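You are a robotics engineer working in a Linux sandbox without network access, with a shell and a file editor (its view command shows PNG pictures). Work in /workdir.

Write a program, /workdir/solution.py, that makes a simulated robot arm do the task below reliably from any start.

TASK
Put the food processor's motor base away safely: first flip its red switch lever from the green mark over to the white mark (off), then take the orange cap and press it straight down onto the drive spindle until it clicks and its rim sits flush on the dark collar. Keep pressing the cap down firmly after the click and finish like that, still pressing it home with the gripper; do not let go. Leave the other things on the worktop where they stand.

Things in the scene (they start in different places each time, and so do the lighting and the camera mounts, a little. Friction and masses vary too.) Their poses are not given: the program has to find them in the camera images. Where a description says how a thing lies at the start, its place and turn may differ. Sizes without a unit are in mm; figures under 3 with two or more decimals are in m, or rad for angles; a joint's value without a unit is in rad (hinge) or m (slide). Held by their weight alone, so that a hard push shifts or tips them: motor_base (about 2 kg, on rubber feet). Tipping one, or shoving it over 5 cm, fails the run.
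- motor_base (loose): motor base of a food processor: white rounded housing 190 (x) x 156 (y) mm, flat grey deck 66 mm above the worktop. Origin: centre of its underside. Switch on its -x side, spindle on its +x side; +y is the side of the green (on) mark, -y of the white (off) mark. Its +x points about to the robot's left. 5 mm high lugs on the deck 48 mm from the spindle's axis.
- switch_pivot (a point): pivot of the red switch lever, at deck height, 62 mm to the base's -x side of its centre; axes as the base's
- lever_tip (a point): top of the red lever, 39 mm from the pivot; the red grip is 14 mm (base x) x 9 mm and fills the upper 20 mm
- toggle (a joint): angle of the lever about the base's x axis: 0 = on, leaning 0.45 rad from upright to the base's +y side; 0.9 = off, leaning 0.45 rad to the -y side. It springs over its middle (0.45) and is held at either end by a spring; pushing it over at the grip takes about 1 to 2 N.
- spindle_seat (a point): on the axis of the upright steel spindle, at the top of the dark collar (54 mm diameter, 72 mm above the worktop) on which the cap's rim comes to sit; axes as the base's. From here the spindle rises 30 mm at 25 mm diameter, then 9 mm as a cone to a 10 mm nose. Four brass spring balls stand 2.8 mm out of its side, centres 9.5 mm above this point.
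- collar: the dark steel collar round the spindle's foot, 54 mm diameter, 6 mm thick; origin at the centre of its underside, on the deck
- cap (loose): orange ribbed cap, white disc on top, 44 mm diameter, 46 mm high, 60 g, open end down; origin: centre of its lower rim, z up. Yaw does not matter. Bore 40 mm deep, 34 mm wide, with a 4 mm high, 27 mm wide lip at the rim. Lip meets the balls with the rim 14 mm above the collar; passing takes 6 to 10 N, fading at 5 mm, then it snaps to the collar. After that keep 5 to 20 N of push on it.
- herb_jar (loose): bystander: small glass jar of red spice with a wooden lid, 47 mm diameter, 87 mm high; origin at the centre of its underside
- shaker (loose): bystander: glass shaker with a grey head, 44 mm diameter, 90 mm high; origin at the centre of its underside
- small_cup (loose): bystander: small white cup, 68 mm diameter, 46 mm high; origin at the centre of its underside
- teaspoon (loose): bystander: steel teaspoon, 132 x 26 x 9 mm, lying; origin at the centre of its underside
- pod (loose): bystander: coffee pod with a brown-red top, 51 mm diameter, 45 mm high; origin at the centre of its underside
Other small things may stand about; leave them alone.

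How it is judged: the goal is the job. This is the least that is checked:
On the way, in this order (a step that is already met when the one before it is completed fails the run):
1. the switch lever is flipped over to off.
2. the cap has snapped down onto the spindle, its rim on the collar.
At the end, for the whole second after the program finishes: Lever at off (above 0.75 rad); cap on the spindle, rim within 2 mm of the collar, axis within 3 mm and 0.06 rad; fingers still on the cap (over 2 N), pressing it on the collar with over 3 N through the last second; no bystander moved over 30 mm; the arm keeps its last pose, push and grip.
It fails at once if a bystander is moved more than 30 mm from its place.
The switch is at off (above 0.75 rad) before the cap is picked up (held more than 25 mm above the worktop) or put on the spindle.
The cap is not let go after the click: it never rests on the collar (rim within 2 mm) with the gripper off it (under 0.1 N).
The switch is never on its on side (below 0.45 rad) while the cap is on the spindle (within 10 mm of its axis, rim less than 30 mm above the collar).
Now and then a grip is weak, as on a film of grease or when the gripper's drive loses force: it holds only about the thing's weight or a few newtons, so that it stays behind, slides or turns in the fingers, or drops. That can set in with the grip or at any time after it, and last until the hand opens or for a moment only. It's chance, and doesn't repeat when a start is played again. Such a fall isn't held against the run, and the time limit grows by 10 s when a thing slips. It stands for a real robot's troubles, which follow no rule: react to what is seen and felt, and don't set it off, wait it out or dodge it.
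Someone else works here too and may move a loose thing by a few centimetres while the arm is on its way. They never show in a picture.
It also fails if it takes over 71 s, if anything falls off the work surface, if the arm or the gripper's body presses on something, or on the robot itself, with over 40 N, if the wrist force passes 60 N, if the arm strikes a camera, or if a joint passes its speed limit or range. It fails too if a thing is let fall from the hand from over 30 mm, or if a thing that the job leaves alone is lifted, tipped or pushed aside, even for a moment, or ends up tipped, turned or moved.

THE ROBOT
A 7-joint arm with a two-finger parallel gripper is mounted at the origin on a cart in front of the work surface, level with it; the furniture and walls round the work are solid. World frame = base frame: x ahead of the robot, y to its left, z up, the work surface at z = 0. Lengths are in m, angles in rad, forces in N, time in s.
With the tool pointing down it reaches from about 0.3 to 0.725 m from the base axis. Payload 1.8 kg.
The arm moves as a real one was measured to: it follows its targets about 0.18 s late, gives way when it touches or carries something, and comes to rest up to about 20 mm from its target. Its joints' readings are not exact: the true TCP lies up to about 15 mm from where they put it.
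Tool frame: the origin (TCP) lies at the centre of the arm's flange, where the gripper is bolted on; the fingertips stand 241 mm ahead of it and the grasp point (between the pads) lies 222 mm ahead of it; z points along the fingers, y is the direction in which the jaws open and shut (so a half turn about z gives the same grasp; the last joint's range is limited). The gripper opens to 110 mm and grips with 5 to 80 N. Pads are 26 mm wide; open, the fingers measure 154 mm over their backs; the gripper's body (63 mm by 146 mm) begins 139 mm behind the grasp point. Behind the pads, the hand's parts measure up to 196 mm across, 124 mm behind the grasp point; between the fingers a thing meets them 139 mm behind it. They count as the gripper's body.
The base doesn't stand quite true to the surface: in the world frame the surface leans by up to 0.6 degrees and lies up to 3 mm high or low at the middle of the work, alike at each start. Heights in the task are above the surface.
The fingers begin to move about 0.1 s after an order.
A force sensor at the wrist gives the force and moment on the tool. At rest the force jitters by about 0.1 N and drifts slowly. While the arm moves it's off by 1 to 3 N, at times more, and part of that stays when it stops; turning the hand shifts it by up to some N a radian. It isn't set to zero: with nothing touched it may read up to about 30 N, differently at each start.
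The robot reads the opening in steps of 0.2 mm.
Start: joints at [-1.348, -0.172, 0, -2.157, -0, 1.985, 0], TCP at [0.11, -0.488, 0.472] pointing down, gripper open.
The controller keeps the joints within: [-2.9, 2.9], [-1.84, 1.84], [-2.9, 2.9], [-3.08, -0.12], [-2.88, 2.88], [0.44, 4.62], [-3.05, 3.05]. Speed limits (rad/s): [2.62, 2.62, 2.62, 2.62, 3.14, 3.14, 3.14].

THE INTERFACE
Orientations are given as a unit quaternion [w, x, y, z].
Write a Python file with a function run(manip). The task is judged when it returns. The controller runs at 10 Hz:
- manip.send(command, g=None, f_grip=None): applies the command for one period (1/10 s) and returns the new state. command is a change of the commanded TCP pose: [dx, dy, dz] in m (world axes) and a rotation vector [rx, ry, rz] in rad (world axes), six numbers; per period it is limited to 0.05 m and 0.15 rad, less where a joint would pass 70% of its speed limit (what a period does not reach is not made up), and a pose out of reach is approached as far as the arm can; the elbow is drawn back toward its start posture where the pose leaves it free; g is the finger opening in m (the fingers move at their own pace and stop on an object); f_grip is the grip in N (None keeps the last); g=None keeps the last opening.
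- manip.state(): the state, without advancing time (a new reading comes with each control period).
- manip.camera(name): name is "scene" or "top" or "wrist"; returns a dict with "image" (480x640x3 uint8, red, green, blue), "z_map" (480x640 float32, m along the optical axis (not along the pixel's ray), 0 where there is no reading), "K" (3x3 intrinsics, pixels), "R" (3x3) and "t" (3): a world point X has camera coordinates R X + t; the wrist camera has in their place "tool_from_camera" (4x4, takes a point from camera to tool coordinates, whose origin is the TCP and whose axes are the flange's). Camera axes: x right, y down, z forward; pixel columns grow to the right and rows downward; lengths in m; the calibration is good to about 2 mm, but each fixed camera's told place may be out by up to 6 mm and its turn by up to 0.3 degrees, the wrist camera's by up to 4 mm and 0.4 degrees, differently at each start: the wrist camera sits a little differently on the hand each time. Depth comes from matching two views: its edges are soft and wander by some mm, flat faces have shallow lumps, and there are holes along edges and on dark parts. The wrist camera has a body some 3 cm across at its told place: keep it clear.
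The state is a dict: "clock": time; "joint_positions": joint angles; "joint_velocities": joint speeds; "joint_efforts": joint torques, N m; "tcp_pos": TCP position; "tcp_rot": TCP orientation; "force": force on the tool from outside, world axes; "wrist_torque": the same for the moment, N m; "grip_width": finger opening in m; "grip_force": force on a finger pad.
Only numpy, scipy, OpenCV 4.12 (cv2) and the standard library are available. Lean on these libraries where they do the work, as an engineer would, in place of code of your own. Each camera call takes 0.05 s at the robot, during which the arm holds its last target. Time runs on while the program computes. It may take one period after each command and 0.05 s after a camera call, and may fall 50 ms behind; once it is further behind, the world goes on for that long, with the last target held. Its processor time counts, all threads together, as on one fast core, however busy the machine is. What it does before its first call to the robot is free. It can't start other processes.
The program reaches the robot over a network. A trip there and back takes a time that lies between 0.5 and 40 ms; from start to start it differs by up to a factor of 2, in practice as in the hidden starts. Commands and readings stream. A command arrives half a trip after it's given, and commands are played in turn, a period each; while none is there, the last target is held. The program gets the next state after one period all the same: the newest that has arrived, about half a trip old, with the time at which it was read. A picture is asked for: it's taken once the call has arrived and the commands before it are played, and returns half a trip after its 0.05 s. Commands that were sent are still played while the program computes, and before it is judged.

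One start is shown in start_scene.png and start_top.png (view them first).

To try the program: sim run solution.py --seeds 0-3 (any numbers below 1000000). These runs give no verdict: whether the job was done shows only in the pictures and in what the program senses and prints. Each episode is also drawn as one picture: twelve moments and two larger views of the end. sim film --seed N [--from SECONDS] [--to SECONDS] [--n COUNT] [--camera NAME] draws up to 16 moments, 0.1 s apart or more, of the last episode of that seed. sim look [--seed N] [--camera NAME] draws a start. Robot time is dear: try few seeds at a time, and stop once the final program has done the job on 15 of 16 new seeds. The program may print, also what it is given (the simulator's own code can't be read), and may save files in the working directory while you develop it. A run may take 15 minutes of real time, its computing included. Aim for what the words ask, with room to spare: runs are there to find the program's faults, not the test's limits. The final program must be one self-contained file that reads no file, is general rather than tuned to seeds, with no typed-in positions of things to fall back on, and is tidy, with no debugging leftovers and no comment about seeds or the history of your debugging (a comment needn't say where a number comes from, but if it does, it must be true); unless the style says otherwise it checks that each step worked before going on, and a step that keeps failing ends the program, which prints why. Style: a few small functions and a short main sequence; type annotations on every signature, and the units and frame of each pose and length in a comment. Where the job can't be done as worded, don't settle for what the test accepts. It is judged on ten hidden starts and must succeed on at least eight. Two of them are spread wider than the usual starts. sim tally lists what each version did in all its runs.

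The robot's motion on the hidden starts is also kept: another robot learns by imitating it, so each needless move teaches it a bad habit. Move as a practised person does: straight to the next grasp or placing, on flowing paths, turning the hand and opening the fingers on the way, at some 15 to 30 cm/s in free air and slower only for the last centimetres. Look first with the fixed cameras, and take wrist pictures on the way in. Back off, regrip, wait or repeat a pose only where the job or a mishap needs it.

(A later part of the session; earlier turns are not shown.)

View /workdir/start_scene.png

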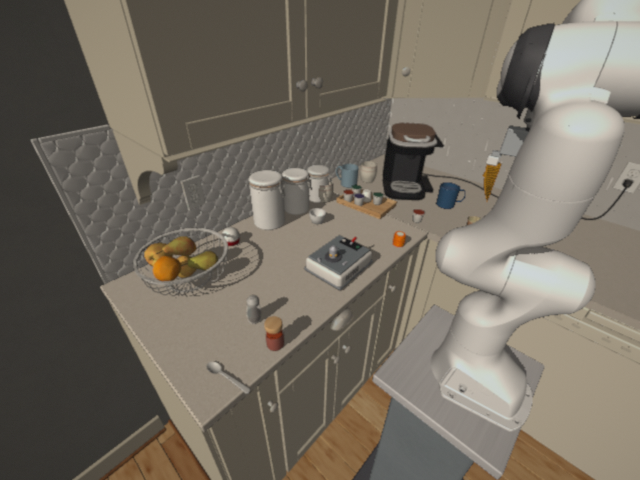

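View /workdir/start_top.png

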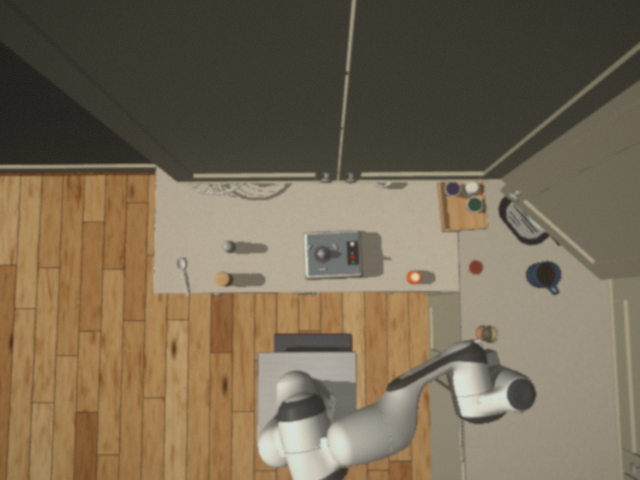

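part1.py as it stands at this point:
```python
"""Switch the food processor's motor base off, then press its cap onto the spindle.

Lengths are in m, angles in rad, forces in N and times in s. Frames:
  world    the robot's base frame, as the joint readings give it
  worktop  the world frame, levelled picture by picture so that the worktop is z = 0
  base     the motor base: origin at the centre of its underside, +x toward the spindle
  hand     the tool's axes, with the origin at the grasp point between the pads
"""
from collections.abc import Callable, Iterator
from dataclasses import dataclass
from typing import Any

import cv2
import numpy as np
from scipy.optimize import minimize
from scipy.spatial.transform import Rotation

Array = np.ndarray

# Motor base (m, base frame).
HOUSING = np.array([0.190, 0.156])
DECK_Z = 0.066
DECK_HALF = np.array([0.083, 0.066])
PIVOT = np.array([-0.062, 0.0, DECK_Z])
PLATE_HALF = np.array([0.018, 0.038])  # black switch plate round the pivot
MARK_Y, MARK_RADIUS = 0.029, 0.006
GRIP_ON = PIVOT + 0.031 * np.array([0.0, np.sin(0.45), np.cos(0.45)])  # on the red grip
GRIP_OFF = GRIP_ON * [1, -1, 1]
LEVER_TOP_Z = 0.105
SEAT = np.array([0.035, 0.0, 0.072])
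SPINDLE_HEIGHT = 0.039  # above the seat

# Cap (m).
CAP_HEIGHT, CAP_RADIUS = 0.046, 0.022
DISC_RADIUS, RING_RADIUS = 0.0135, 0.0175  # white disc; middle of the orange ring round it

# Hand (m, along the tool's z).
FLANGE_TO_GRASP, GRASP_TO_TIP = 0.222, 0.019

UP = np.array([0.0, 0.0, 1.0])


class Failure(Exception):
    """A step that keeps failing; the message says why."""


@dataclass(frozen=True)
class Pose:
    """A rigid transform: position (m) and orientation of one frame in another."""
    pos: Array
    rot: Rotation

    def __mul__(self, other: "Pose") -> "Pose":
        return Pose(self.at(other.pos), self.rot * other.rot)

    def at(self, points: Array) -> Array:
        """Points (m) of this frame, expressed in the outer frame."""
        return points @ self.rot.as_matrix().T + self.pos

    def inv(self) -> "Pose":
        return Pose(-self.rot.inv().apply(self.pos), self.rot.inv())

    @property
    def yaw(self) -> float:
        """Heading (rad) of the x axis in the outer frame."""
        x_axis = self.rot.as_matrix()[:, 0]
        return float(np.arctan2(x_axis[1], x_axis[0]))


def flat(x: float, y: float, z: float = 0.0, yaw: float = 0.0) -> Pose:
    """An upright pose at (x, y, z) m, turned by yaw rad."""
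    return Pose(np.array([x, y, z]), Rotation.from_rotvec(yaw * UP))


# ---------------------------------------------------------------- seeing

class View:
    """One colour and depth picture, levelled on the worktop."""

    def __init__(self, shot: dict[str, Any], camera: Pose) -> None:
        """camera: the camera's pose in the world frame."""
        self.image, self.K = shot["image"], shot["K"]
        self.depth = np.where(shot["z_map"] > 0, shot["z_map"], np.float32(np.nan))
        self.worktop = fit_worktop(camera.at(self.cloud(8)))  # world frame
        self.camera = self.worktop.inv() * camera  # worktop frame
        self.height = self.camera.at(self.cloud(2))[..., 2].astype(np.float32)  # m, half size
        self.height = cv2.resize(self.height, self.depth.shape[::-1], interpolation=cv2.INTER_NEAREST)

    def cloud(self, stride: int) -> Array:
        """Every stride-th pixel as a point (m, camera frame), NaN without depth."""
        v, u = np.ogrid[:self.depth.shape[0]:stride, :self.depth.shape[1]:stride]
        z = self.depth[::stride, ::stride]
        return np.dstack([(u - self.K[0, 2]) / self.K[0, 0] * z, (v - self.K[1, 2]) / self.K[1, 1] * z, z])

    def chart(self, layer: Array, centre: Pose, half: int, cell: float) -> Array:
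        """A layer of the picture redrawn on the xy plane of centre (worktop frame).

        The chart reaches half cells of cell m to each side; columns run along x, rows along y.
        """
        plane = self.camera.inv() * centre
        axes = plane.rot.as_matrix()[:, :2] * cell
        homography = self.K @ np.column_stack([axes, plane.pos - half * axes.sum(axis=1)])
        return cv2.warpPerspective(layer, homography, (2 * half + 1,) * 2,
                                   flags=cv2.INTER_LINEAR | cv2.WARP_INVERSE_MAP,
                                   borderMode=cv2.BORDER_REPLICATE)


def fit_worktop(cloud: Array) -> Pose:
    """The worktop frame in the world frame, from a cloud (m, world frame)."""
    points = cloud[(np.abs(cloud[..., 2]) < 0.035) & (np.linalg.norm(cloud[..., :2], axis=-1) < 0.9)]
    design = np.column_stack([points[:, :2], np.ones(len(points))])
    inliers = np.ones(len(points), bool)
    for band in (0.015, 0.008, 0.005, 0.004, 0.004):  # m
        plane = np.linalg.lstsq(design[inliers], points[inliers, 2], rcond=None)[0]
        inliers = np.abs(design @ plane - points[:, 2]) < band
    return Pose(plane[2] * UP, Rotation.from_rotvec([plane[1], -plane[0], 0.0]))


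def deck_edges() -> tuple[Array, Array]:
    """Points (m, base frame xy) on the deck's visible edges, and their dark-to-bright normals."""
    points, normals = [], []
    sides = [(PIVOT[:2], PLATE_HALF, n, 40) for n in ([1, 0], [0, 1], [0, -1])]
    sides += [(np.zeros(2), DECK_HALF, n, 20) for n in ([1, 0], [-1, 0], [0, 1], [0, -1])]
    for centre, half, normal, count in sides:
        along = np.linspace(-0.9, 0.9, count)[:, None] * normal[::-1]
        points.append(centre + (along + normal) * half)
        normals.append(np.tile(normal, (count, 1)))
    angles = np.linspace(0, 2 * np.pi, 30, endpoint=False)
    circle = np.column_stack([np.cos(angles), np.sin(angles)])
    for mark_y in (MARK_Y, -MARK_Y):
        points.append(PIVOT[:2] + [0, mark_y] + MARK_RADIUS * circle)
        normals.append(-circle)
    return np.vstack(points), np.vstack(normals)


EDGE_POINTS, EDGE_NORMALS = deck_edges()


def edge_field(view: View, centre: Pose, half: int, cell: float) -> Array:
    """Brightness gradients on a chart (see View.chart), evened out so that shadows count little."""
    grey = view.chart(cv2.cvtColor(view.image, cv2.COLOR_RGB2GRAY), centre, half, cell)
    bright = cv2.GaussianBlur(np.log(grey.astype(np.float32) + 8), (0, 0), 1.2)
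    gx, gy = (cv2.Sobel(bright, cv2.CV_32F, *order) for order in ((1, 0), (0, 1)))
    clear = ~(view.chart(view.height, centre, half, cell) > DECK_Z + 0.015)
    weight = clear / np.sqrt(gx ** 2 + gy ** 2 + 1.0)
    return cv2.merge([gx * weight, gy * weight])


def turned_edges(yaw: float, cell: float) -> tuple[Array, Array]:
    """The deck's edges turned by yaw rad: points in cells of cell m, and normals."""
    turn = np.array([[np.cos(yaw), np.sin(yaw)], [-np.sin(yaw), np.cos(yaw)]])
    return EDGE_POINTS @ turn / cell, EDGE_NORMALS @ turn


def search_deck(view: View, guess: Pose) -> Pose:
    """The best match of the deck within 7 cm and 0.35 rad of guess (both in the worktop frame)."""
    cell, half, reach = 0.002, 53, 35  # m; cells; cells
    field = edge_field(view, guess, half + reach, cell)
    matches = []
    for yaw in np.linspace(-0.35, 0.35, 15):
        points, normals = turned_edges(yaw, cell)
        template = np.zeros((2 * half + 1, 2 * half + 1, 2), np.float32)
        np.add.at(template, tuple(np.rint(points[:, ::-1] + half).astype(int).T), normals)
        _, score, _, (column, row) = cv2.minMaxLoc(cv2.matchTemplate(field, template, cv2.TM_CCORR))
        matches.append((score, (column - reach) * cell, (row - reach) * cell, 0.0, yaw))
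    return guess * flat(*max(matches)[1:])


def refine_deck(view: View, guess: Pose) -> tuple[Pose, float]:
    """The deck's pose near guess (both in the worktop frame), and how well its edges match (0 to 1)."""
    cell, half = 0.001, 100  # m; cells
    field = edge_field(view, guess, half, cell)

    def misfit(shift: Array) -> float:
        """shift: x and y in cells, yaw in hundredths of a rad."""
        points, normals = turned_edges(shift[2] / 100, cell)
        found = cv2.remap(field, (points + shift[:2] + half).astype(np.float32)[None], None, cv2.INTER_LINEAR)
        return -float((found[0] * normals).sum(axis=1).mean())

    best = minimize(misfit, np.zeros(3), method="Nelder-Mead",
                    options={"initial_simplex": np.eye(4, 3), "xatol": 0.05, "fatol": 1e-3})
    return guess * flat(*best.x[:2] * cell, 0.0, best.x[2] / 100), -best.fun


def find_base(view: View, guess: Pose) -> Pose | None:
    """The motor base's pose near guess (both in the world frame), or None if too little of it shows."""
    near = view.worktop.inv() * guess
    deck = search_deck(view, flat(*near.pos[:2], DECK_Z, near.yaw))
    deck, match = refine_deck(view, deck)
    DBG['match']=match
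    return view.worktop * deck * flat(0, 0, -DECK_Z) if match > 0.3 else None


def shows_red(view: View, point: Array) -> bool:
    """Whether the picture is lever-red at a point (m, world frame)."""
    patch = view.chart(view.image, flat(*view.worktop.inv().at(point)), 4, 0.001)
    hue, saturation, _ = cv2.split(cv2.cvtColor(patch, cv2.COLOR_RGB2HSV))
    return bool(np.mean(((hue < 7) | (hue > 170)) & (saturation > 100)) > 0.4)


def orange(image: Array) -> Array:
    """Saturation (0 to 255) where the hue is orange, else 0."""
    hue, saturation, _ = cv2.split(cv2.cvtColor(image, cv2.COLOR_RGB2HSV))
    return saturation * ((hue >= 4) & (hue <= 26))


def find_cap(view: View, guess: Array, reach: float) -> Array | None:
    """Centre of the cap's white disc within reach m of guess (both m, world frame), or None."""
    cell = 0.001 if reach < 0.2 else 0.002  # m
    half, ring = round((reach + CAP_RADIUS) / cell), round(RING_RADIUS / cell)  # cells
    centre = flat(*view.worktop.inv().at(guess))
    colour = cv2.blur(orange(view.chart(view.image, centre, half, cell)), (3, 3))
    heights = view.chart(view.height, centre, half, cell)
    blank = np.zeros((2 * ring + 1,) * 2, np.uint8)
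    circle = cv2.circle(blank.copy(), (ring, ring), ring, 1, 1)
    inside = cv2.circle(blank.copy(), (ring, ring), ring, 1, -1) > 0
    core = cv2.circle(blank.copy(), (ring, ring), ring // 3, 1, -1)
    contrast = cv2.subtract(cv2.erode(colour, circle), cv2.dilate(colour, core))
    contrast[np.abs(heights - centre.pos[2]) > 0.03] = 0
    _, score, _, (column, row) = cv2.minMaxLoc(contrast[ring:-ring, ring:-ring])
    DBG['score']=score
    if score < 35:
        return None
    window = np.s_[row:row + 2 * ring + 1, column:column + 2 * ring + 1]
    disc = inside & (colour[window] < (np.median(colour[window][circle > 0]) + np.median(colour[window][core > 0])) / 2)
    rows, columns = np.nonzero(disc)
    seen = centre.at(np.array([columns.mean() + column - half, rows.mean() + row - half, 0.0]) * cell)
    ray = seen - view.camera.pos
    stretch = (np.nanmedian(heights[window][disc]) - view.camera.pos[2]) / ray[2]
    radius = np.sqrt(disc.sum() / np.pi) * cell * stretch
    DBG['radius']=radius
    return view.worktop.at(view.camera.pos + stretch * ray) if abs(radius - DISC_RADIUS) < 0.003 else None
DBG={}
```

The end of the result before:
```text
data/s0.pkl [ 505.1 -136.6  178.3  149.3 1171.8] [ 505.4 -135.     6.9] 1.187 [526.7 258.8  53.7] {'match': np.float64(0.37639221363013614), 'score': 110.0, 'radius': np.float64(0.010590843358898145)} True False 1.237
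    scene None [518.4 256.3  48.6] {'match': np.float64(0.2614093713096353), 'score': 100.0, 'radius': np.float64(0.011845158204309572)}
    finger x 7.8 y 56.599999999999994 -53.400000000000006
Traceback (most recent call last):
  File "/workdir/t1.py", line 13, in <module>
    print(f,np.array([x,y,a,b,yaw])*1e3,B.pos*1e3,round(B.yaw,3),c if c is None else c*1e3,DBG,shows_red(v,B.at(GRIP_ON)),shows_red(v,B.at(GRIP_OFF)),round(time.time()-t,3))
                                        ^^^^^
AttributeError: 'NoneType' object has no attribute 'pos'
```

```bash
cd /workdir; sed -i 's/match > 0.3 else/match > 0.15 else/' part1.py; OMP_NUM_THREADS=1 OPENBLAS_NUM_THREADS=1 python3 t1.py | sed 's/np.float64//g'
```

```text
data/s0.pkl [ 505.1 -136.6  178.3  149.3 1171.8] [ 505.4 -135.     6.9] 1.187 [526.7 258.8  53.7] {'match': (0.37639221363013614), 'score': 110.0, 'radius': (0.010590843358898145)} True False 1.591
    scene (array([ 493.8, -135.8,    0.1]), 1.237) [518.4 256.3  48.6] {'match': (0.2614093713096353), 'score': 100.0, 'radius': (0.011845158204309572)}
    finger x 7.8 y 56.599999999999994 -53.400000000000006
data/s1.pkl [ 435.4  -45.6  146.   179.2 1631.4] [437.  -42.3   4.7] 1.639 [ 508.4 -339.5   53.1] {'match': (0.29034708693983585), 'score': 105.0, 'radius': (0.010749632553583606)} True False 0.869
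    scene (array([436.9, -32.7,   5.3]), 1.682) [ 511.2 -330.    50.9] {'match': (0.3747202088129256), 'score': 53.0, 'radius': (0.01158767050691755)}
    finger x 10.1 y 55.599999999999994 -54.300000000000004
data/s2.pkl [ 464.2  -94.9  148.8  179.5 1952.1] [463.9 -92.3   6.8] 1.937 [476.4 142.1  51.6] {'match': (0.40388667163776765), 'score': 113.0, 'radius': (0.010722892560020186)} True False 0.265
    scene (array([ 472.5, -103.5,   -3.4]), 1.957) [485.2 133.4  44.7] {'match': (0.36990114162304), 'score': 82.0, 'radius': (0.011983094061072144)}
    finger x 8.200000000000001 y 53.1 -57.3
data/s3.pkl [ 495.8   -7.6  179.6  144.6 1260. ] [498.5  -8.    7.5] 1.245 [492.6 289.5  49.5] {'match': (0.36118388935281764), 'score': 121.0, 'radius': (0.011261347348807122)} True False 0.272
    scene (array([489.2,  -4.6,  -4.7]), 1.3) [485.4 291.2  43.5] {'match': (0.37344107714125163), 'score': 103.0, 'radius': (0.012143540515474354)}
    finger x 6.8999999999999995 y 56.2 -54.0
data/s4.pkl [ 460.9 -135.8  179.4  150.1 1270.8] [ 461.5 -136.4   -1.7] 1.238 [485.1 239.6  43.2] {'match': (0.3495379668674037), 'score': 101.0, 'radius': (0.01190045399851924)} True False 0.385
    scene (array([ 465.2, -135.6,    4.9]), 1.294) [487.6 239.4  51.8] {'match': (0.2836948243412765), 'score': 110.0, 'radius': (0.012244393647264165)}
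    finger x 11.0 y 55.599999999999994 -54.4
data/s5.pkl [ 505.8  -80.7  179.6  148.8 1395.5] [505.9 -79.4   2.6] 1.4 [459.4 381.8  51.7] {'match': (0.3402381906811477), 'score': 95.0, 'radius': (0.011724340720590618)} True False 1.209
    scene (array([510. , -78.2,   2.8]), 1.455) [464.1 383.6  49.2] {'match': (0.3282976043206823), 'score': 138.0, 'radius': (0.013062362077092061)}
    finger x 13.0 y 56.599999999999994 -53.6
data/s6.pkl [ 524.3   54.6  178.2  148.6 1373.5] [523.1  54.4   6.9] 1.359 [ 396.7 -412.3   48.6] {'match': (0.34998910596610167), 'score': 105.0, 'radius': (0.011458319725574106)} True False 0.268
    scene (array([512.7,  53.6,  -2.3]), 1.408) [ 388.1 -415.8   40.8] {'match': (0.324708257279615), 'score': 68.0, 'radius': (0.012002262982933663)}
    finger x 9.5 y 54.9 -55.599999999999994
data/s7.pkl [ 469.7 -106.   178.   142.6 1498.2] [ 469.6 -105.5    7.3] 1.473 [530.3 349.3  50.2] {'match': (0.2825564418652976), 'score': 91.0, 'radius': (0.011248539553348298)} True False 0.286
    scene (array([469.5, -97.7,   6.8]), 1.526) [534.5 354.8  52.5] {'match': (0.2892575591378828), 'score': 121.0, 'radius': (0.01251094154344218)}
    finger x 10.0 y 56.300000000000004 -53.1
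mv [-27.4  -4.4] (array([ 466.1, -102.3,   73.7]), 1.959, False, False) None {'match': 0.2405, 'score': 0.0} [303.7 228.6   3.2]
     deck h 0.0667
mv [-26.8  -9.1] (array([461.8, -78.5,  74.5]), 1.951, False, False) None {'match': 0.432, 'score': 0.0} [ 24.  223.7   2.9]
     deck h 0.0668
mv [-25.4 -12.7] (array([462.3, -78.2,  76.2]), 1.949, True, False) None {'match': 0.7601, 'score': 0.0} [  5.1 222.6   2.8]
     deck h 0.0668
rest [-24.1 -16.2] (array([464.3, -77.5,  77. ]), 1.937, True, False) None {'match': 0.7612, 'score': 0.0} [  5.2 225.6   2.8]
     deck h 0.0668
closed [-22.  -18.9] (array([464.5, -75.1,  77.3]), 1.943, True, False) None {'match': 0.7023, 'score': 0.0} [  6.1 231.9   3.1]
     deck h 0.0668
mv [-10.1 -26.7] (array([466.2, -71.3,  81. ]), 1.925, True, False) (array([491.5, 131.3,  54.2]), (0.0466)) {'match': 0.6175, 'score': 122.0, 'radius': 0.0112} [  5.2 233.1   3.4]
     deck h 0.0668
mv [ -8.4 -27.4] (array([478.3, -35. ,  81.4]), 2.0, False, False) (array([490. , 132.6,  54.9]), (0.0466)) {'match': 0.1784, 'score': 126.0, 'radius': 0.0121} [  5.4 231.9   3.1]
     deck h 0.0665
mv [ -7.  -27.9] (array([502.6, -94.9,  82.7]), 1.555, False, False) (array([490.2, 131.5,  55.3]), (0.0466)) {'match': 0.1829, 'score': 109.0, 'radius': 0.0119} [  5.4 232.3   3.8]
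     deck h 0.0666
cap [ -6.1 -28.2] (array([497.9, -92.4,  82.5]), 1.609, False, False) (array([490.2, 131.6,  55.5]), (0.0466)) {'match': 0.1814, 'score': 119.0, 'radius': 0.012} [  7.1 230.    3.2]
     deck h 0.0667
mv [ -5.8 -28.4] (array([505.7, -97.1,  82.4]), 1.5, False, False) (array([490.2, 131.7,  55.2]), (0.0465)) {'match': 0.1746, 'score': 117.0, 'radius': 0.012} [  5.2 223.5   3.1]
     deck h 0.0663
cap2 [ -3.2 -27.7] (array([481.6, -77.2,  81.4]), 1.571, False, False) (array([488.8, 133.6,  55.6]), (0.0466)) {'match': 0.2049, 'score': 105.0, 'radius': 0.012} [  5.4 225.6   3. ]
     deck h 0.0665
mv [ -9.1 -25.3] (array([465.2, -71.1,  80.5]), 1.902, False, False) (array([488.1, 131. ,  53.8]), (0.0465)) {'match': 0.3626, 'score': 138.0, 'radius': 0.012} [  6.1 221.7   3.2]
     deck h 0.0667
mv [-11.6 -24.1] (array([464. , -73.1,  80.2]), 1.92, True, False) (array([487.8, 129.6,  53. ]), (0.0466)) {'match': 0.6438, 'score': 140.0, 'radius': 0.012} [  6.  223.8   2.9]
     deck h 0.0667
mv [-13.4 -23.4] (array([463.4, -74.1,  79.6]), 1.923, True, False) (array([487.4, 128.6,  52. ]), (0.0466)) {'match': 0.6631, 'score': 139.0, 'radius': 0.0121} [  5.2 274.2   4.9]
     deck h 0.0668
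sp [-14.9 -21.8] (array([463.1, -74.6,  79.3]), 1.922, True, False) (array([487. , 127.9,  51.4]), (0.0465)) {'match': 0.6774, 'score': 140.0, 'radius': 0.0121} [  8.1 225.4   3.2]
     deck h 0.0668
```

```bash
cd /workdir; cat > t2.py <<'E'
import cv2,numpy as np,time,scipy.fft as F
cv2.setNumThreads(1)
f=np.random.rand(177,177,2).astype('f4');t=np.random.rand(107,107,2).astype('f4')
def T(n,fn):
    fn();a=time.process_time()
    for _ in range(5):fn()
    print(n,(time.process_time()-a)/5*1e3)
T('2ch',lambda:cv2.matchTemplate(f,t,cv2.TM_CCORR))
a,b=f[...,0].copy(),t[...,0].copy()
T('1ch',lambda:cv2.matchTemplate(a,b,cv2.TM_CCORR))
c=np.zeros((180,180),'c8');ts=np.zeros((15,180,180),'c8')
T('fft',lambda:F.ifft2(F.fft2(c)*ts).real.argmax())
E
python3 t2.py
```

```text
2ch 14.265346799999978
1ch 7.053826199999991
fft 7.727419199999996
```

```bash
cd /workdir; cat > solution.py <<'E'
"""Switch the food processor's motor base off, then press its cap onto the spindle.

Lengths are in m, angles in rad, forces in N and times in s. Frames:
  world    the robot's base frame, as the joint readings give it
  worktop  the world frame, levelled picture by picture so that the worktop is z = 0
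  base     the motor base: origin at the centre of its underside, +x toward the spindle
  hand     the tool's axes, with the origin at the grasp point between the pads
"""
from collections import deque
from dataclasses import dataclass
from typing import Any

import cv2
import numpy as np
from scipy import fft
from scipy.optimize import minimize
from scipy.spatial.transform import Rotation

Array = np.ndarray

# Motor base (m, base frame).
HOUSING = np.array([0.190, 0.156])
DECK_Z = 0.066
DECK_HALF = np.array([0.083, 0.066])
PIVOT = np.array([-0.062, 0.0, DECK_Z])
PLATE_HALF = np.array([0.018, 0.038])  # black switch plate round the pivot
MARK_Y, MARK_RADIUS = 0.029, 0.006
GRIP_ON = PIVOT + 0.031 * np.array([0.0, np.sin(0.45), np.cos(0.45)])  # on the red grip
GRIP_OFF = GRIP_ON * [1, -1, 1]
LEVER_TOP_Z = 0.105
SEAT = np.array([0.035, 0.0, 0.072])
SPINDLE_HEIGHT = 0.039  # above the seat

# Cap (m).
CAP_HEIGHT, CAP_RADIUS = 0.046, 0.022
DISC_RADIUS, RING_RADIUS = 0.012, 0.017  # white disc; middle of the orange ring round it
GRASP_DEPTH = 0.013  # grasp point below the cap's top

# Hand (m, hand frame).
FLANGE_TO_GRASP, GRASP_TO_TIP = 0.222, 0.019
PAD_HALF_WIDTH = 0.013
OPENING = 0.072
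GRIP_FORCE = 45.0  # N

# Motion.
PERIOD, LAG = 0.1, 0.23  # s
SPEED, ACCELERATION = 0.27, 0.8  # m/s, m/s^2
SPIN, SPIN_UP = 1.0, 3.0  # rad/s, rad/s^2
HEADROOM = 0.02  # m, kept above things that are passed over
TRIES = 4

UP = np.array([0.0, 0.0, 1.0])


class Failure(Exception):
    """A step that keeps failing; the message says why."""


@dataclass(frozen=True)
class Pose:
    """A rigid transform: position (m) and orientation of one frame in another."""
    pos: Array
    rot: Rotation

    def __mul__(self, other: "Pose") -> "Pose":
        return Pose(self.at(other.pos), self.rot * other.rot)

    def at(self, points: Array) -> Array:
        """Points (m) of this frame, expressed in the outer frame."""
        return points @ self.rot.as_matrix().T + self.pos

    def inv(self) -> "Pose":
        return Pose(-self.rot.inv().apply(self.pos), self.rot.inv())

    def toward(self, other: "Pose", share: float) -> "Pose":
        """The pose a share (0 to 1) of the way to other."""
        turn = Rotation.from_rotvec(share * (other.rot * self.rot.inv()).as_rotvec())
        return Pose(self.pos + share * (other.pos - self.pos), turn * self.rot)

    @property
    def yaw(self) -> float:
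        """Heading (rad) of the x axis in the outer frame."""
        x_axis = self.rot.as_matrix()[:, 0]
        return float(np.arctan2(x_axis[1], x_axis[0]))


def flat(x: float, y: float, z: float = 0.0, yaw: float = 0.0) -> Pose:
    """An upright pose at (x, y, z) m, turned by yaw rad."""
    return Pose(np.array([x, y, z]), Rotation.from_rotvec(yaw * UP))


def pointing_down(point: Array, yaw: float) -> Pose:
    """A hand pose at point (m) with the fingers down and the camera toward yaw (rad)."""
    return Pose(point, Rotation.from_euler("xz", [np.pi, yaw]))


# ---------------------------------------------------------------- seeing

def unproject(shot: dict[str, Any], stride: int) -> Array:
    """Every stride-th pixel of a picture as a point (m, camera frame), NaN without depth."""
    K, z = shot["K"], shot["z_map"][::stride, ::stride]
    v, u = np.indices(z.shape, sparse=True)
    z = np.where(z > 0, z, np.nan)
    return np.dstack([(stride * u - K[0, 2]) / K[0, 0] * z, (stride * v - K[1, 2]) / K[1, 1] * z, z])


def fit_worktop(cloud: Array) -> Pose:
    """The worktop frame in the world frame, from a cloud (m, world frame)."""
    points = cloud[(np.abs(cloud[..., 2]) < 0.035) & (np.linalg.norm(cloud[..., :2], axis=-1) < 0.9)]
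    design = np.column_stack([points[:, :2], np.ones(len(points))])
    inliers = np.ones(len(points), bool)
    for band in (0.015, 0.008, 0.005, 0.004, 0.004):  # m
        plane = np.linalg.lstsq(design[inliers], points[inliers, 2], rcond=None)[0]
        inliers = np.abs(design @ plane - points[:, 2]) < band
    return Pose(plane[2] * UP, Rotation.from_rotvec([plane[1], -plane[0], 0.0]))


class View:
    """One colour and depth picture, levelled on the worktop."""

    def __init__(self, shot: dict[str, Any], camera: Pose, hand: Pose) -> None:
        """camera, hand: their poses (world frame) when the picture was taken."""
        cloud = unproject(shot, 2)
        self.image, self.K, self.hand = shot["image"], shot["K"], hand
        self.worktop = fit_worktop(camera.at(cloud[::4, ::4]))  # world frame
        self.camera = self.worktop.inv() * camera  # worktop frame
        self.points = self.camera.at(cloud).astype(np.float32)  # m, worktop frame, half size
        self.height = cv2.resize(self.points[..., 2], None, fx=2, fy=2, interpolation=cv2.INTER_NEAREST)

    def chart(self, layer: Array, centre: Pose, half: int, cell: float) -> Array:
        """A layer of the picture redrawn on the xy plane of centre (worktop frame).

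        The chart reaches half cells of cell m to each side; columns run along x, rows along y.
        """
        plane = self.camera.inv() * centre
        axes = plane.rot.as_matrix()[:, :2] * cell
        homography = self.K @ np.column_stack([axes, plane.pos - half * axes.sum(axis=1)])
        return cv2.warpPerspective(layer, homography, (2 * half + 1,) * 2,
                                   flags=cv2.INTER_LINEAR | cv2.WARP_INVERSE_MAP,
                                   borderMode=cv2.BORDER_REPLICATE)


def deck_edges() -> tuple[Array, Array]:
    """Points (m, base frame) on the deck's edges and their dark-to-bright normals, as x + iy."""
    points, normals = [], []
    sides = [(PIVOT[0], PLATE_HALF, normal, 40) for normal in (1, 1j, -1j)]
    sides += [(0.0, DECK_HALF, normal, 20) for normal in (1, -1, 1j, -1j)]
    for centre, half, normal, count in sides:
        side = normal * (1 + 1j * np.linspace(-0.9, 0.9, count))
        points.append(centre + side.real * half[0] + 1j * side.imag * half[1])
        normals.append(np.full(count, normal))
    circle = np.exp(2j * np.pi * np.arange(30) / 30)
    for mark_y in (MARK_Y, -MARK_Y):
        points.append(PIVOT[0] + 1j * mark_y + MARK_RADIUS * circle)
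        normals.append(-circle)
    return np.concatenate(points), np.concatenate(normals)


EDGE_POINTS, EDGE_NORMALS = deck_edges()
SEARCH_CELL, SEARCH_HALF, SEARCH_REACH = 0.002, 87, 35  # m; cells; cells
SEARCH_YAWS = np.linspace(-0.35, 0.35, 15)  # rad


def edge_spectrum(yaw: float) -> Array:
    """Fourier transform of the deck's edges turned by yaw rad, for matching by correlation."""
    cells = np.round(EDGE_POINTS * np.exp(1j * yaw) / SEARCH_CELL)
    template = np.zeros((2 * SEARCH_HALF + 1,) * 2, np.complex64)
    np.add.at(template, (cells.imag.astype(int), cells.real.astype(int)), EDGE_NORMALS * np.exp(1j * yaw))
    return fft.fft2(template).conj()


EDGE_SPECTRA = np.array([edge_spectrum(yaw) for yaw in SEARCH_YAWS])


def edge_field(view: View, centre: Pose, half: int, cell: float) -> Array:
    """Brightness gradients (x + iy) on a chart (see View.chart), evened out across light and shade."""
    grey = view.chart(cv2.cvtColor(view.image, cv2.COLOR_RGB2GRAY), centre, half, cell)
    bright = cv2.GaussianBlur(np.log(grey.astype(np.float32) + 8), (0, 0), 1.2)
    gradient = cv2.Sobel(bright, cv2.CV_32F, 1, 0) + 1j * cv2.Sobel(bright, cv2.CV_32F, 0, 1)
    gradient[view.chart(view.height, centre, half, cell) > DECK_Z + 0.015] = 0
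    return gradient / np.hypot(np.abs(gradient), 1)


def search_deck(view: View, guess: Pose) -> Pose:
    """The best match of the deck within 7 cm and 0.35 rad of guess (both in the worktop frame)."""
    field = edge_field(view, guess, SEARCH_HALF, SEARCH_CELL)
    near = slice(SEARCH_HALF - SEARCH_REACH, SEARCH_HALF + SEARCH_REACH + 1)
    scores = fft.ifft2(fft.fft2(field) * EDGE_SPECTRA).real[:, near, near]
    turn, row, column = np.unravel_index(scores.argmax(), scores.shape)
    shift = (np.array([column, row]) - SEARCH_REACH) * SEARCH_CELL
    return guess * flat(*shift, yaw=SEARCH_YAWS[turn])


def refine_deck(view: View, guess: Pose) -> tuple[Pose, float]:
    """The deck's pose near guess (both in the worktop frame), and how well its edges match (0 to 1)."""
    cell, half = 0.001, 100  # m; cells
    field = edge_field(view, guess, half, cell)
    channels = cv2.merge([field.real, field.imag])

    def misfit(shift: Array) -> float:
        """shift: x and y in cells, yaw in hundredths of a rad."""
        turn = np.exp(0.01j * shift[2])
        cells = EDGE_POINTS[None] * turn / cell + complex(*shift[:2] + half)
        found = cv2.remap(channels, np.float32(cells.real), np.float32(cells.imag), cv2.INTER_LINEAR)
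        return -np.mean((found[0] @ [1, -1j] * EDGE_NORMALS * turn).real)

    best = minimize(misfit, np.zeros(3), method="Nelder-Mead",
                    options={"initial_simplex": np.eye(4, 3), "xatol": 0.05, "fatol": 1e-3})
    return guess * flat(*best.x[:2] * cell, yaw=best.x[2] / 100), -best.fun


def find_base(view: View, guess: Pose) -> Pose | None:
    """The motor base's pose near guess (both in the world frame), or None if too little of it shows."""
    near = view.worktop.inv() * guess
    deck, match = refine_deck(view, search_deck(view, flat(*near.pos[:2], DECK_Z, near.yaw)))
    dbg('base', match=match, seat=(view.worktop * deck * flat(0, 0, -DECK_Z)).at(SEAT), yaw=deck.yaw)
    return view.worktop * deck * flat(0, 0, -DECK_Z) if match > 0.38 else None


def spot_base(top: View) -> Pose:
    """The motor base's rough pose (world frame) from its outline in the top camera."""
    at_deck = (np.abs(top.points[..., 2] - DECK_Z) < 0.02) & (np.linalg.norm(top.points, axis=-1) < 0.8)
    count, labels = cv2.connectedComponents(at_deck.astype(np.uint8), connectivity=4)
    boxes = [cv2.minAreaRect(top.points[labels == label][:, :2].copy()) for label in range(1, count)]
    errors = [np.abs(np.sort(size)[::-1] - HOUSING).max() for _, size, _ in boxes]
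    if min(errors, default=np.inf) > 0.05:
        raise Failure("the motor base is not to be seen on the worktop")
    centre, (length, width), degrees = boxes[int(np.argmin(errors))]
    yaw = np.radians(degrees + 90 * (length < width)) % np.pi  # its +x is to the robot's left
    return top.worktop * flat(*centre, yaw=yaw)


def shows_red(view: View, point: Array) -> bool:
    """Whether the picture is lever-red at a point (m, world frame)."""
    patch = view.chart(view.image, flat(*view.worktop.inv().at(point)), 4, 0.001)
    hue, saturation, _ = cv2.split(cv2.cvtColor(patch, cv2.COLOR_RGB2HSV))
    dbg('red', share=np.mean(((hue < 7) | (hue > 170)) & (saturation > 100)))
    return bool(np.mean(((hue < 7) | (hue > 170)) & (saturation > 100)) > 0.3)


def orange(image: Array) -> Array:
    """Saturation (0 to 255) where the hue is orange, else 0."""
    hue, saturation, _ = cv2.split(cv2.cvtColor(image, cv2.COLOR_RGB2HSV))
    return saturation * ((hue >= 4) & (hue <= 26))


def find_cap(view: View, guess: Array, reach: float) -> Array | None:
    """Centre of the cap's white disc within reach m of guess (both m, world frame), or None."""
    cell = 0.001 if reach < 0.2 else 0.002  # m
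    half, ring = round((reach + CAP_RADIUS) / cell), round(RING_RADIUS / cell)  # cells
    centre = flat(*view.worktop.inv().at(guess))
    colour = cv2.blur(orange(view.chart(view.image, centre, half, cell)), (3, 3))
    heights = view.chart(view.height, centre, half, cell)
    radii = np.hypot(*np.ogrid[-ring:ring + 1, -ring:ring + 1])
    circle, core = np.abs(radii - ring) < 0.5, radii < ring / 3
    contrast = cv2.subtract(cv2.erode(colour, np.uint8(circle)), cv2.dilate(colour, np.uint8(core)))
    contrast[~(np.abs(heights - centre.pos[2]) < 0.03)] = 0
    _, score, _, (column, row) = cv2.minMaxLoc(contrast[ring:-ring, ring:-ring])
    if score < 35:
        dbg('nocap', score=score)
        return None
    window = np.s_[row:row + 2 * ring + 1, column:column + 2 * ring + 1]
    colour, heights = colour[window], heights[window]
    disc = (radii < ring) & (colour < (np.median(colour[circle]) + np.median(colour[core])) / 2)
    rows, columns = np.nonzero(disc)
    seen = centre.at(cell * np.array([columns.mean() + column - half, rows.mean() + row - half, 0.0]))
    ray = seen - view.camera.pos
    stretch = (np.nanmedian(heights[disc]) - view.camera.pos[2]) / ray[2]
    radius = np.sqrt(disc.sum() / np.pi) * cell * stretch
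    dbg('cap', score=score, radius=radius, at=view.worktop.at(view.camera.pos + stretch * ray), inhand=view.hand.inv().at(view.worktop.at(view.camera.pos + stretch * ray)))
    return view.worktop.at(view.camera.pos + stretch * ray) if abs(radius - DISC_RADIUS) < 0.003 else None


def wrist_mount(shot: dict[str, Any]) -> Pose:
    """The wrist camera's pose (hand frame): the told one, shifted to agree with the open fingers."""
    matrix = shot["tool_from_camera"]
    told = Pose(matrix[:3, 3] - FLANGE_TO_GRASP * UP, Rotation.from_matrix(matrix[:3, :3]))
    points = told.at(unproject(shot, 1))
    x, y, _ = points[(np.abs(points[..., 2] + 0.02) < 0.015) & (np.abs(points[..., 1]) < 0.09)].T
    front = np.percentile(x, 75)
    pads = np.abs(x - front + PAD_HALF_WIDTH) < 0.005
    middle = (np.median(y[pads & (y > 0)]) + np.median(y[pads & (y < 0)])) / 2
    dbg('mount', front=front, middle=middle)
    return flat(*np.clip([PAD_HALF_WIDTH - front, -middle], -0.006, 0.006)) * told


# ---------------------------------------------------------------- moving

def limited(vector: Array, size: float) -> Array:
    """The vector, shortened to size if it is longer."""
    return vector * min(1.0, size / max(float(np.linalg.norm(vector)), 1e-12))


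def homing(gap: Array, top_speed: float, acceleration: float = ACCELERATION) -> Array:
    """The velocity (m/s or rad/s) that closes a gap (m or rad) and brakes smoothly into its end."""
    return limited(gap / 0.15, min(top_speed, np.sqrt(acceleration * np.linalg.norm(gap))))


def hand_pose(state: dict[str, Any]) -> Pose:
    """The hand's pose (world frame) by the joint readings."""
    flange = Pose(np.array(state["tcp_pos"]), Rotation.from_quat(state["tcp_rot"], scalar_first=True))
    return flange * flat(0, 0, FLANGE_TO_GRASP)


class Arm:
    """Leads the hand along a smooth plan, trimming the commands by what the arm lags or sags."""

    def __init__(self, manip: Any) -> None:
        self.manip = manip
        self.mount = wrist_mount(manip.camera("wrist"))  # hand frame
        self.state = manip.state()
        self.plan = self.command = self.hand  # world frame
        self.velocity, self.spin = np.zeros(3), np.zeros(3)  # m/s, rad/s, world axes
        self.trim, self.error = np.zeros(6), np.zeros(6)  # m and rad, world axes
        self.past = deque([(self.clock - 1, self.plan), (self.clock, self.plan)], maxlen=6)
        self.opening = float(self.state["grip_width"])  # m
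        self.looked = -np.inf  # s, time of the last wrist picture

    @property
    def hand(self) -> Pose:
        return hand_pose(self.state)

    @property
    def clock(self) -> float:
        return float(self.state["clock"])

    def step(self, velocity: Array, facing: Rotation, trimming: float = 1.0) -> None:
        """One period toward a velocity (m/s) and an orientation (world frame); trimming 0 lets the arm give."""
        span = min(PERIOD + self.clock - self.past[-1][0], 0.14)  # s, makes up for a picture's pause
        self.velocity += limited(velocity - self.velocity, ACCELERATION * span)
        spin = homing((facing * self.plan.rot.inv()).as_rotvec(), SPIN, SPIN_UP)
        self.spin += limited(spin - self.spin, SPIN_UP * span)
        self.plan = Pose(self.plan.pos + self.velocity * span, Rotation.from_rotvec(self.spin * span) * self.plan.rot)
        command = Pose(self.plan.pos + self.trim[:3], Rotation.from_rotvec(self.trim[3:]) * self.plan.rot)
        change = difference(*(pose * flat(0, 0, -FLANGE_TO_GRASP) for pose in (command, self.command)))
        self.state, self.command = self.manip.send(change, g=self.opening, f_grip=GRIP_FORCE), command
        self.past.append((self.clock, self.plan))
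        self.error = difference(self.planned_at(self.clock - LAG), self.hand)
        self.trim = np.clip(self.trim + trimming * self.error * np.repeat([0.22, 0.12], 3), -0.04, 0.04)
        dbg('step', plan=self.plan.pos, err=self.error, trim=self.trim)

    def planned_at(self, time: float) -> Pose:
        """Where the plan (world frame) stood at a recent time (s)."""
        place = np.interp(time, [stamp for stamp, _ in self.past], range(len(self.past)))
        index = min(int(place), len(self.past) - 2)
        return self.past[index][1].toward(self.past[index + 1][1], place - index)

    def hold(self) -> None:
        self.step(np.zeros(3), self.plan.rot, trimming=0.0)

    def look(self) -> View:
        """A wrist picture; it is taken 0.05 s before the state that follows it."""
        before, then = self.hand, self.clock
        shot = self.manip.camera("wrist")
        self.state = self.manip.state()
        self.looked = self.clock
        hand = self.hand.toward(before, 0.05 / max(self.clock - then, 0.05))
        return View(shot, hand * self.mount, hand)

    def look_from(self, name: str) -> View:
        """A picture from a fixed camera."""
        shot = self.manip.camera(name)
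        self.state = self.manip.state()
        return View(shot, Pose(shot["t"], Rotation.from_matrix(shot["R"])).inv(), self.hand)

    def wants_look(self, goal: Pose) -> bool:
        """Whether a picture is due on the way in to goal (world frame)."""
        return np.linalg.norm((goal.pos - self.hand.pos)[:2]) < 0.10 and self.clock - self.looked > 0.35


def difference(pose: Pose, origin: Pose) -> Array:
    """Shift (m) and rotation vector (rad) from origin to pose, in their common outer frame."""
    return np.concatenate([pose.pos - origin.pos, (pose.rot * origin.rot.inv()).as_rotvec()])


@dataclass
class Scene:
    """What is known of the things on the worktop."""
    worktop: Pose  # world frame, by the latest picture
    base: Pose  # world frame
    cap: Array  # m, world frame: centre of its top, where it last stood
    clutter: Array  # m, worktop frame: points on everything that stands up, except the cap

    def height(self, point: Array) -> float:
        """Height (m) of a point (m, world frame) above the worktop."""
        return float(self.worktop.inv().at(point)[2])


def survey(arm: Arm) -> Scene:
    """Find the base, the cap and whatever else stands about with the top camera."""
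    top = arm.look_from("top")
    cap = find_cap(top, top.worktop.at(CAP_HEIGHT * UP), 0.75)
    if cap is None:
        raise Failure("the cap is not to be seen on the worktop")
    points = top.points.copy()
    points[..., 2] = cv2.medianBlur(np.nan_to_num(points[..., 2]), 3)
    points = points[(points[..., 2] > 0.018) & (points[..., 2] < 0.18) & np.isfinite(points[..., 0])]
    points = points[np.linalg.norm(points[:, :2] - cap[:2], axis=1) > CAP_RADIUS + 0.010]
    return Scene(top.worktop, spot_base(top), cap, points)


def glide(arm: Arm, scene: Scene, goal: Pose, entry: float, play: float, reach: float, speed: float) -> bool:
    """One period of a flowing move that clears the clutter and comes down on goal (world frame).

    The hand goes lower than entry m above the goal only when it is within play m of its line, and
    then at speed m/s. It, or what it holds, reaches reach m below the grasp point. True on arrival.
    """
    axis = -goal.rot.apply(UP)
    gap = goal.pos - arm.plan.pos
    above, across = -gap @ axis, gap - (gap @ axis) * axis
    distance = np.linalg.norm(across)
    aligned = distance + np.linalg.norm(arm.error[:2]) < play and (goal.rot * arm.plan.rot.inv()).magnitude() < 0.05
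    if aligned or (above < entry - 0.005 and distance < play):
        sideways, climb = homing(across, SPEED), homing(-above * axis, max(speed, (above - entry) / 0.25))
    else:
        heading = across[:2] / max(distance, 1e-9)
        offsets = scene.clutter[:, :2] - arm.plan.pos[:2]
        ahead = np.clip(offsets @ heading, 0, distance)
        in_way = np.linalg.norm(offsets - ahead[:, None] * heading, axis=1) < 0.075
        needs = scene.clutter[in_way, 2] + HEADROOM + reach - scene.height(goal.pos)  # m above the goal
        floor = needs.max(initial=entry) if distance > 0.02 else entry
        free_run = ahead[in_way][needs > above + HEADROOM / 2].min(initial=np.inf) - 0.05
        level = floor + min(0.4 * distance, max(0.02, above - floor))
        sideways = homing(limited(across, max(free_run, 0.0) if distance > 0.02 else distance), SPEED)
        climb = homing((level - above) * axis, SPEED)
    arm.step(limited(sideways + climb, SPEED), goal.rot)
    return np.linalg.norm(gap) < 0.003


def shift(arm: Arm, goal: Pose, speed: float, within: float) -> None:
    """Move straight toward goal (world frame) at speed m/s until the plan is within so many m of it."""
    while np.linalg.norm(goal.pos - arm.plan.pos) > within:
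        arm.step(homing(goal.pos - arm.plan.pos, speed), goal.rot)


def settle(arm: Arm, goal: Pose, within: float) -> None:
    """Let the lagging hand come within so many m of goal (world frame), for a second at most."""
    for _ in range(10):
        if np.linalg.norm(goal.pos - arm.hand.pos) < within:
            return
        arm.step(homing(goal.pos - arm.plan.pos, 0.05), goal.rot)


def rise(arm: Arm, height: float) -> None:
    """Start upward, and return still moving once the hand has risen by height m."""
    start = arm.hand.pos[2]
    while arm.hand.pos[2] < start + height:
        arm.step(homing((start + height + 0.06 - arm.plan.pos[2]) * UP, 0.18), arm.plan.rot)


# ---------------------------------------------------------------- the switch

def update_base(view: View, scene: Scene) -> bool:
    """Take the base's pose from a wrist picture; False if it could not be made out."""
    base = find_base(view, scene.base)
    scene.worktop, scene.base = view.worktop, base or scene.base
    return base is not None


def beside_lever(scene: Scene, y: float) -> Pose:
    """Hand pose (world frame) with the shut fingertips in the lever's plane, y m from the pivot (base frame)."""
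    return scene.base * pointing_down(PIVOT + [0.0, y, 0.021 + GRASP_TO_TIP], np.pi)


def push_lever(arm: Arm, scene: Scene) -> None:
    """Come down on the lever's on side and sweep it over with the back of the shut fingers."""
    arm.opening, seen, deadline = 0.0, False, arm.clock + 10
    entry = LEVER_TOP_Z + 0.012 - (DECK_Z + 0.021)
    while not glide(arm, scene, start := beside_lever(scene, 0.038), entry, 0.008 * seen, GRASP_TO_TIP, 0.09):
        if arm.wants_look(start) and arm.plan.pos[2] - start.pos[2] > entry / 2:
            seen |= update_base(arm.look(), scene)
        if arm.clock > deadline:
            raise Failure("could not line up with the switch")
    end = beside_lever(scene, 0.0)
    shift(arm, end, 0.08, 0.003)
    settle(arm, end, 0.007)


def switch_off(arm: Arm, scene: Scene) -> None:
    for _ in range(TRIES):
        push_lever(arm, scene)
        rise(arm, 0.028)
        view = arm.look()
        update_base(view, scene)
        if shows_red(view, scene.base.at(GRIP_OFF)) and not shows_red(view, scene.base.at(GRIP_ON)):
            print(f"{arm.clock:.1f} s: the switch is off")
            return
        print(f"{arm.clock:.1f} s: the switch does not show as off")
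    raise Failure("the switch will not go over to off")


# ---------------------------------------------------------------- the cap

def grasp_pose(scene: Scene, preferred: float) -> Pose:
    """Hand pose (world frame) on the cap that spares its neighbours, turned least from preferred (rad)."""
    cap = scene.worktop.inv().at(scene.cap)
    bearing = np.arctan2(cap[1], cap[0])
    yaws = preferred + np.linspace(-1.6, 1.6, 33)
    yaws = yaws[np.abs(yaws - bearing) < 2.6]  # range of the last joint
    tall = scene.clutter[scene.clutter[:, 2] > cap[2] - CAP_HEIGHT + 0.012]
    offsets = (tall[:, :2] - cap[:2]) @ [1, 1j]
    offsets = offsets[np.abs(offsets) < 0.15] * np.exp(-1j * yaws)[:, None]
    beyond_finger = np.maximum(np.abs(np.abs(offsets.imag) - OPENING / 2 - 0.012) - 0.012, 0)
    room = np.hypot(offsets.real, beyond_finger).min(axis=1, initial=0.045)  # m from the fingers' middle
    yaws = yaws[room > room.max() - 0.004]
    return scene.worktop * pointing_down(cap - GRASP_DEPTH * UP, yaws[np.abs(yaws - preferred).argmin()])


def grasp_cap(arm: Arm, scene: Scene) -> None:
    """Come down on the cap, following it in the wrist pictures, and close the fingers."""
    arm.opening, seen, deadline = OPENING, False, arm.clock + 10
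    entry = GRASP_DEPTH + GRASP_TO_TIP + 0.012
    goal = grasp_pose(scene, arm.plan.yaw)
    while not glide(arm, scene, goal, entry, 0.008 * seen, GRASP_TO_TIP, 0.11):
        if arm.wants_look(goal) and arm.plan.pos[2] - goal.pos[2] > entry / 2:
            view = arm.look()
            if (cap := find_cap(view, scene.cap, 0.09)) is not None:
                scene.worktop, scene.cap, seen = view.worktop, cap, True
                goal = grasp_pose(scene, goal.yaw)
        if arm.clock > deadline:
            raise Failure("could not line up with the cap")
    settle(arm, goal, 0.005)
    arm.opening = 0.0
    for _ in range(8):
        arm.hold()
        if arm.state["grip_force"] > GRIP_FORCE / 2:
            break


def cap_in_hand(view: View) -> Array | None:
    """Centre of the held cap's top (m, hand frame), or None if it is not between the pads."""
    cap = find_cap(view, view.hand.at(-GRASP_DEPTH * UP), 0.02)
    return None if cap is None else view.hand.inv().at(cap)


def seated_pose(scene: Scene, held: Array) -> Pose:
    """Hand pose (world frame) that seats a cap whose top is at held (m, hand frame)."""
    return scene.base * pointing_down(SEAT + CAP_HEIGHT * UP, np.pi) * flat(*-held)


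def carry_cap(arm: Arm, scene: Scene) -> Array:
    rise(arm, 0.012)
    held = cap_in_hand(arm.look())
    seen, deadline = False, arm.clock + 10
    if held is None:
        raise Failure("lost")
    while not glide(arm, scene, goal := flat(0, 0, 0.025) * seated_pose(scene, held), 0.024, 0.004 * seen, CAP_HEIGHT - GRASP_DEPTH, 0.06):
        if arm.wants_look(goal):
            view = arm.look()
            seen |= update_base(view, scene)
            held = cap_in_hand(view)
            if held is None:
                raise Failure("lost")
        if arm.clock > deadline:
            raise Failure("could not line up with the spindle")
    return held


def press_cap(arm: Arm, scene: Scene, held: Array) -> None:
    zero = arm.state["force"]
    goal = seated_pose(scene, held)
    for i in range(30):
        force = arm.state["force"] - zero
        v = np.array([0, 0, -np.clip((12 - force[2]) * 0.004, -0.04, 0.04)])
        arm.step(v, goal.rot, 0.0)
        dbg('press', force=force, rim=arm.hand.pos - goal.pos, tilt=(arm.hand.rot * goal.rot.inv()).as_rotvec())
    view = arm.look()
    update_base(view, scene)
    cap_in_hand(view)


def run(manip: Any) -> None:
    try:
        arm = Arm(manip)
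        scene = survey(arm)
        switch_off(arm, scene)
        grasp_cap(arm, scene)
        held = carry_cap(arm, scene)
        press_cap(arm, scene, held)
    except Failure as failure:
        print(f"Stopped: {failure}")
E
cat > harness.py <<'E'

import pickle as _pk, time as _t, traceback as _tb, os as _os
LOG=[]
def dbg(tag,**k): LOG.append((tag,{a:np.array(b) for a,b in k.items()}))
class _M:
    def __init__(s,m): s.m=m; s.t=_t.process_time()
    def state(s): return s.m.state()
    def send(s,c,g=None,f_grip=None):
        cpu=_t.process_time()-s.t; r=s.m.send(c,g=g,f_grip=f_grip); LOG.append(('send',dict(c=np.array(c),g=g,s=r,cpu=cpu))); s.t=_t.process_time(); return r
    def camera(s,n):
        r=s.m.camera(n); LOG.append(('cam',dict(n=n,shot=r,s=s.m.state()))); s.t=_t.process_time(); return r
_run=run
def run(manip):
    try: _run(_M(manip))
    except Exception: print(_tb.format_exc())
    key='%08x'%(hash(tuple(np.round(LOG[0][1]['s']['force'],6)))&0xffffffff)
    print('log',key)
    for t,d in LOG:
        if t=='cam': d['shot']=dict(d['shot'],z_map=(d['shot']['z_map']*1e4).clip(0,65535).astype('u2'))
    with open(f'/workdir/logs/{key}.pkl','wb') as f: _pk.dump(LOG,f)
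E
cat > show.py <<'E'
import pickle,sys,numpy as np,cv2
from scipy.spatial.transform import Rotation as Rot
np.set_printoptions(precision=1,suppress=True,linewidth=220,floatmode='fixed')
L=pickle.load(open(f'logs/{sys.argv[1]}.pkl','rb'));t0=float(sys.argv[2]) if len(sys.argv)>2 else 0;t1=float(sys.argv[3]) if len(sys.argv)>3 else 99
f0=L[0][1]['s']['force'];t=0;ims=[];last=None
for tag,d in L:
    if 's' in d:t=d['s']['clock']
    if not t0<=t<=t1: continue
    if tag=='send':
        s=d['s'];p=s['tcp_pos']+Rot.from_quat(s['tcp_rot'],scalar_first=True).apply([0,0,.222]);v=0 if last is None else np.linalg.norm(p-last[1])/(t-last[0]);last=(t,p)
        print(f"{t:.2f} v{v*100:3.0f}",p*1e3,'F',s['force']-f0,f"w{s['grip_width']*1e3:.1f} {s['grip_force']:.0f}",end=' ')
    elif tag=='step': print('plan',d['plan']*1e3,'err',(d['err']*1e3).round().astype(int),'trim',(d['trim']*1e3).round().astype(int))
    elif tag=='cam':
        print('  CAM',d['n'],round(t,2));im=d['shot']['image'].copy();cv2.putText(im,f'{t:.2f}',(5,25),0,.9,(0,0,255),2);ims.append(cv2.resize(im,(480,360),interpolation=cv2.INTER_AREA))
    else: print('    ',tag,*[f"{k}={v*(1 if k in('force','score') else 1e3) if v.ndim else round(float(v),4)}" for k,v in d.items()])
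if ims:
    ims=ims[:24];ims+=[ims[0]*0]*(-len(ims)%4)
    cv2.imwrite('w.png',np.vstack([np.hstack(ims[i:i+4]) for i in range(0,len(ims),4)])[...,::-1])
E
cat > go.sh <<'E'
cat solution.py harness.py > dev.py; sim run dev.py --seeds $1
E
sh go.sh 1-1
```

```text
seed 1: ran (13.56 s, 0.12 s of it while the program computed)
  peaks (forces smoothed over 0.04 s; joint_speed as a share of its limit): {'wrist_N': 7.59, 'joint_speed': 0.18}
  printed:
    4.7 s: the switch does not show as off
    7.2 s: the switch does not show as off
    9.6 s: the switch does not show as off
    12.2 s: the switch does not show as off
    Stopped: the switch will not go over to off
    log f367cdaa
seed 1 drawn, picture: /workdir/pics/film_10_1.png
1 run
```

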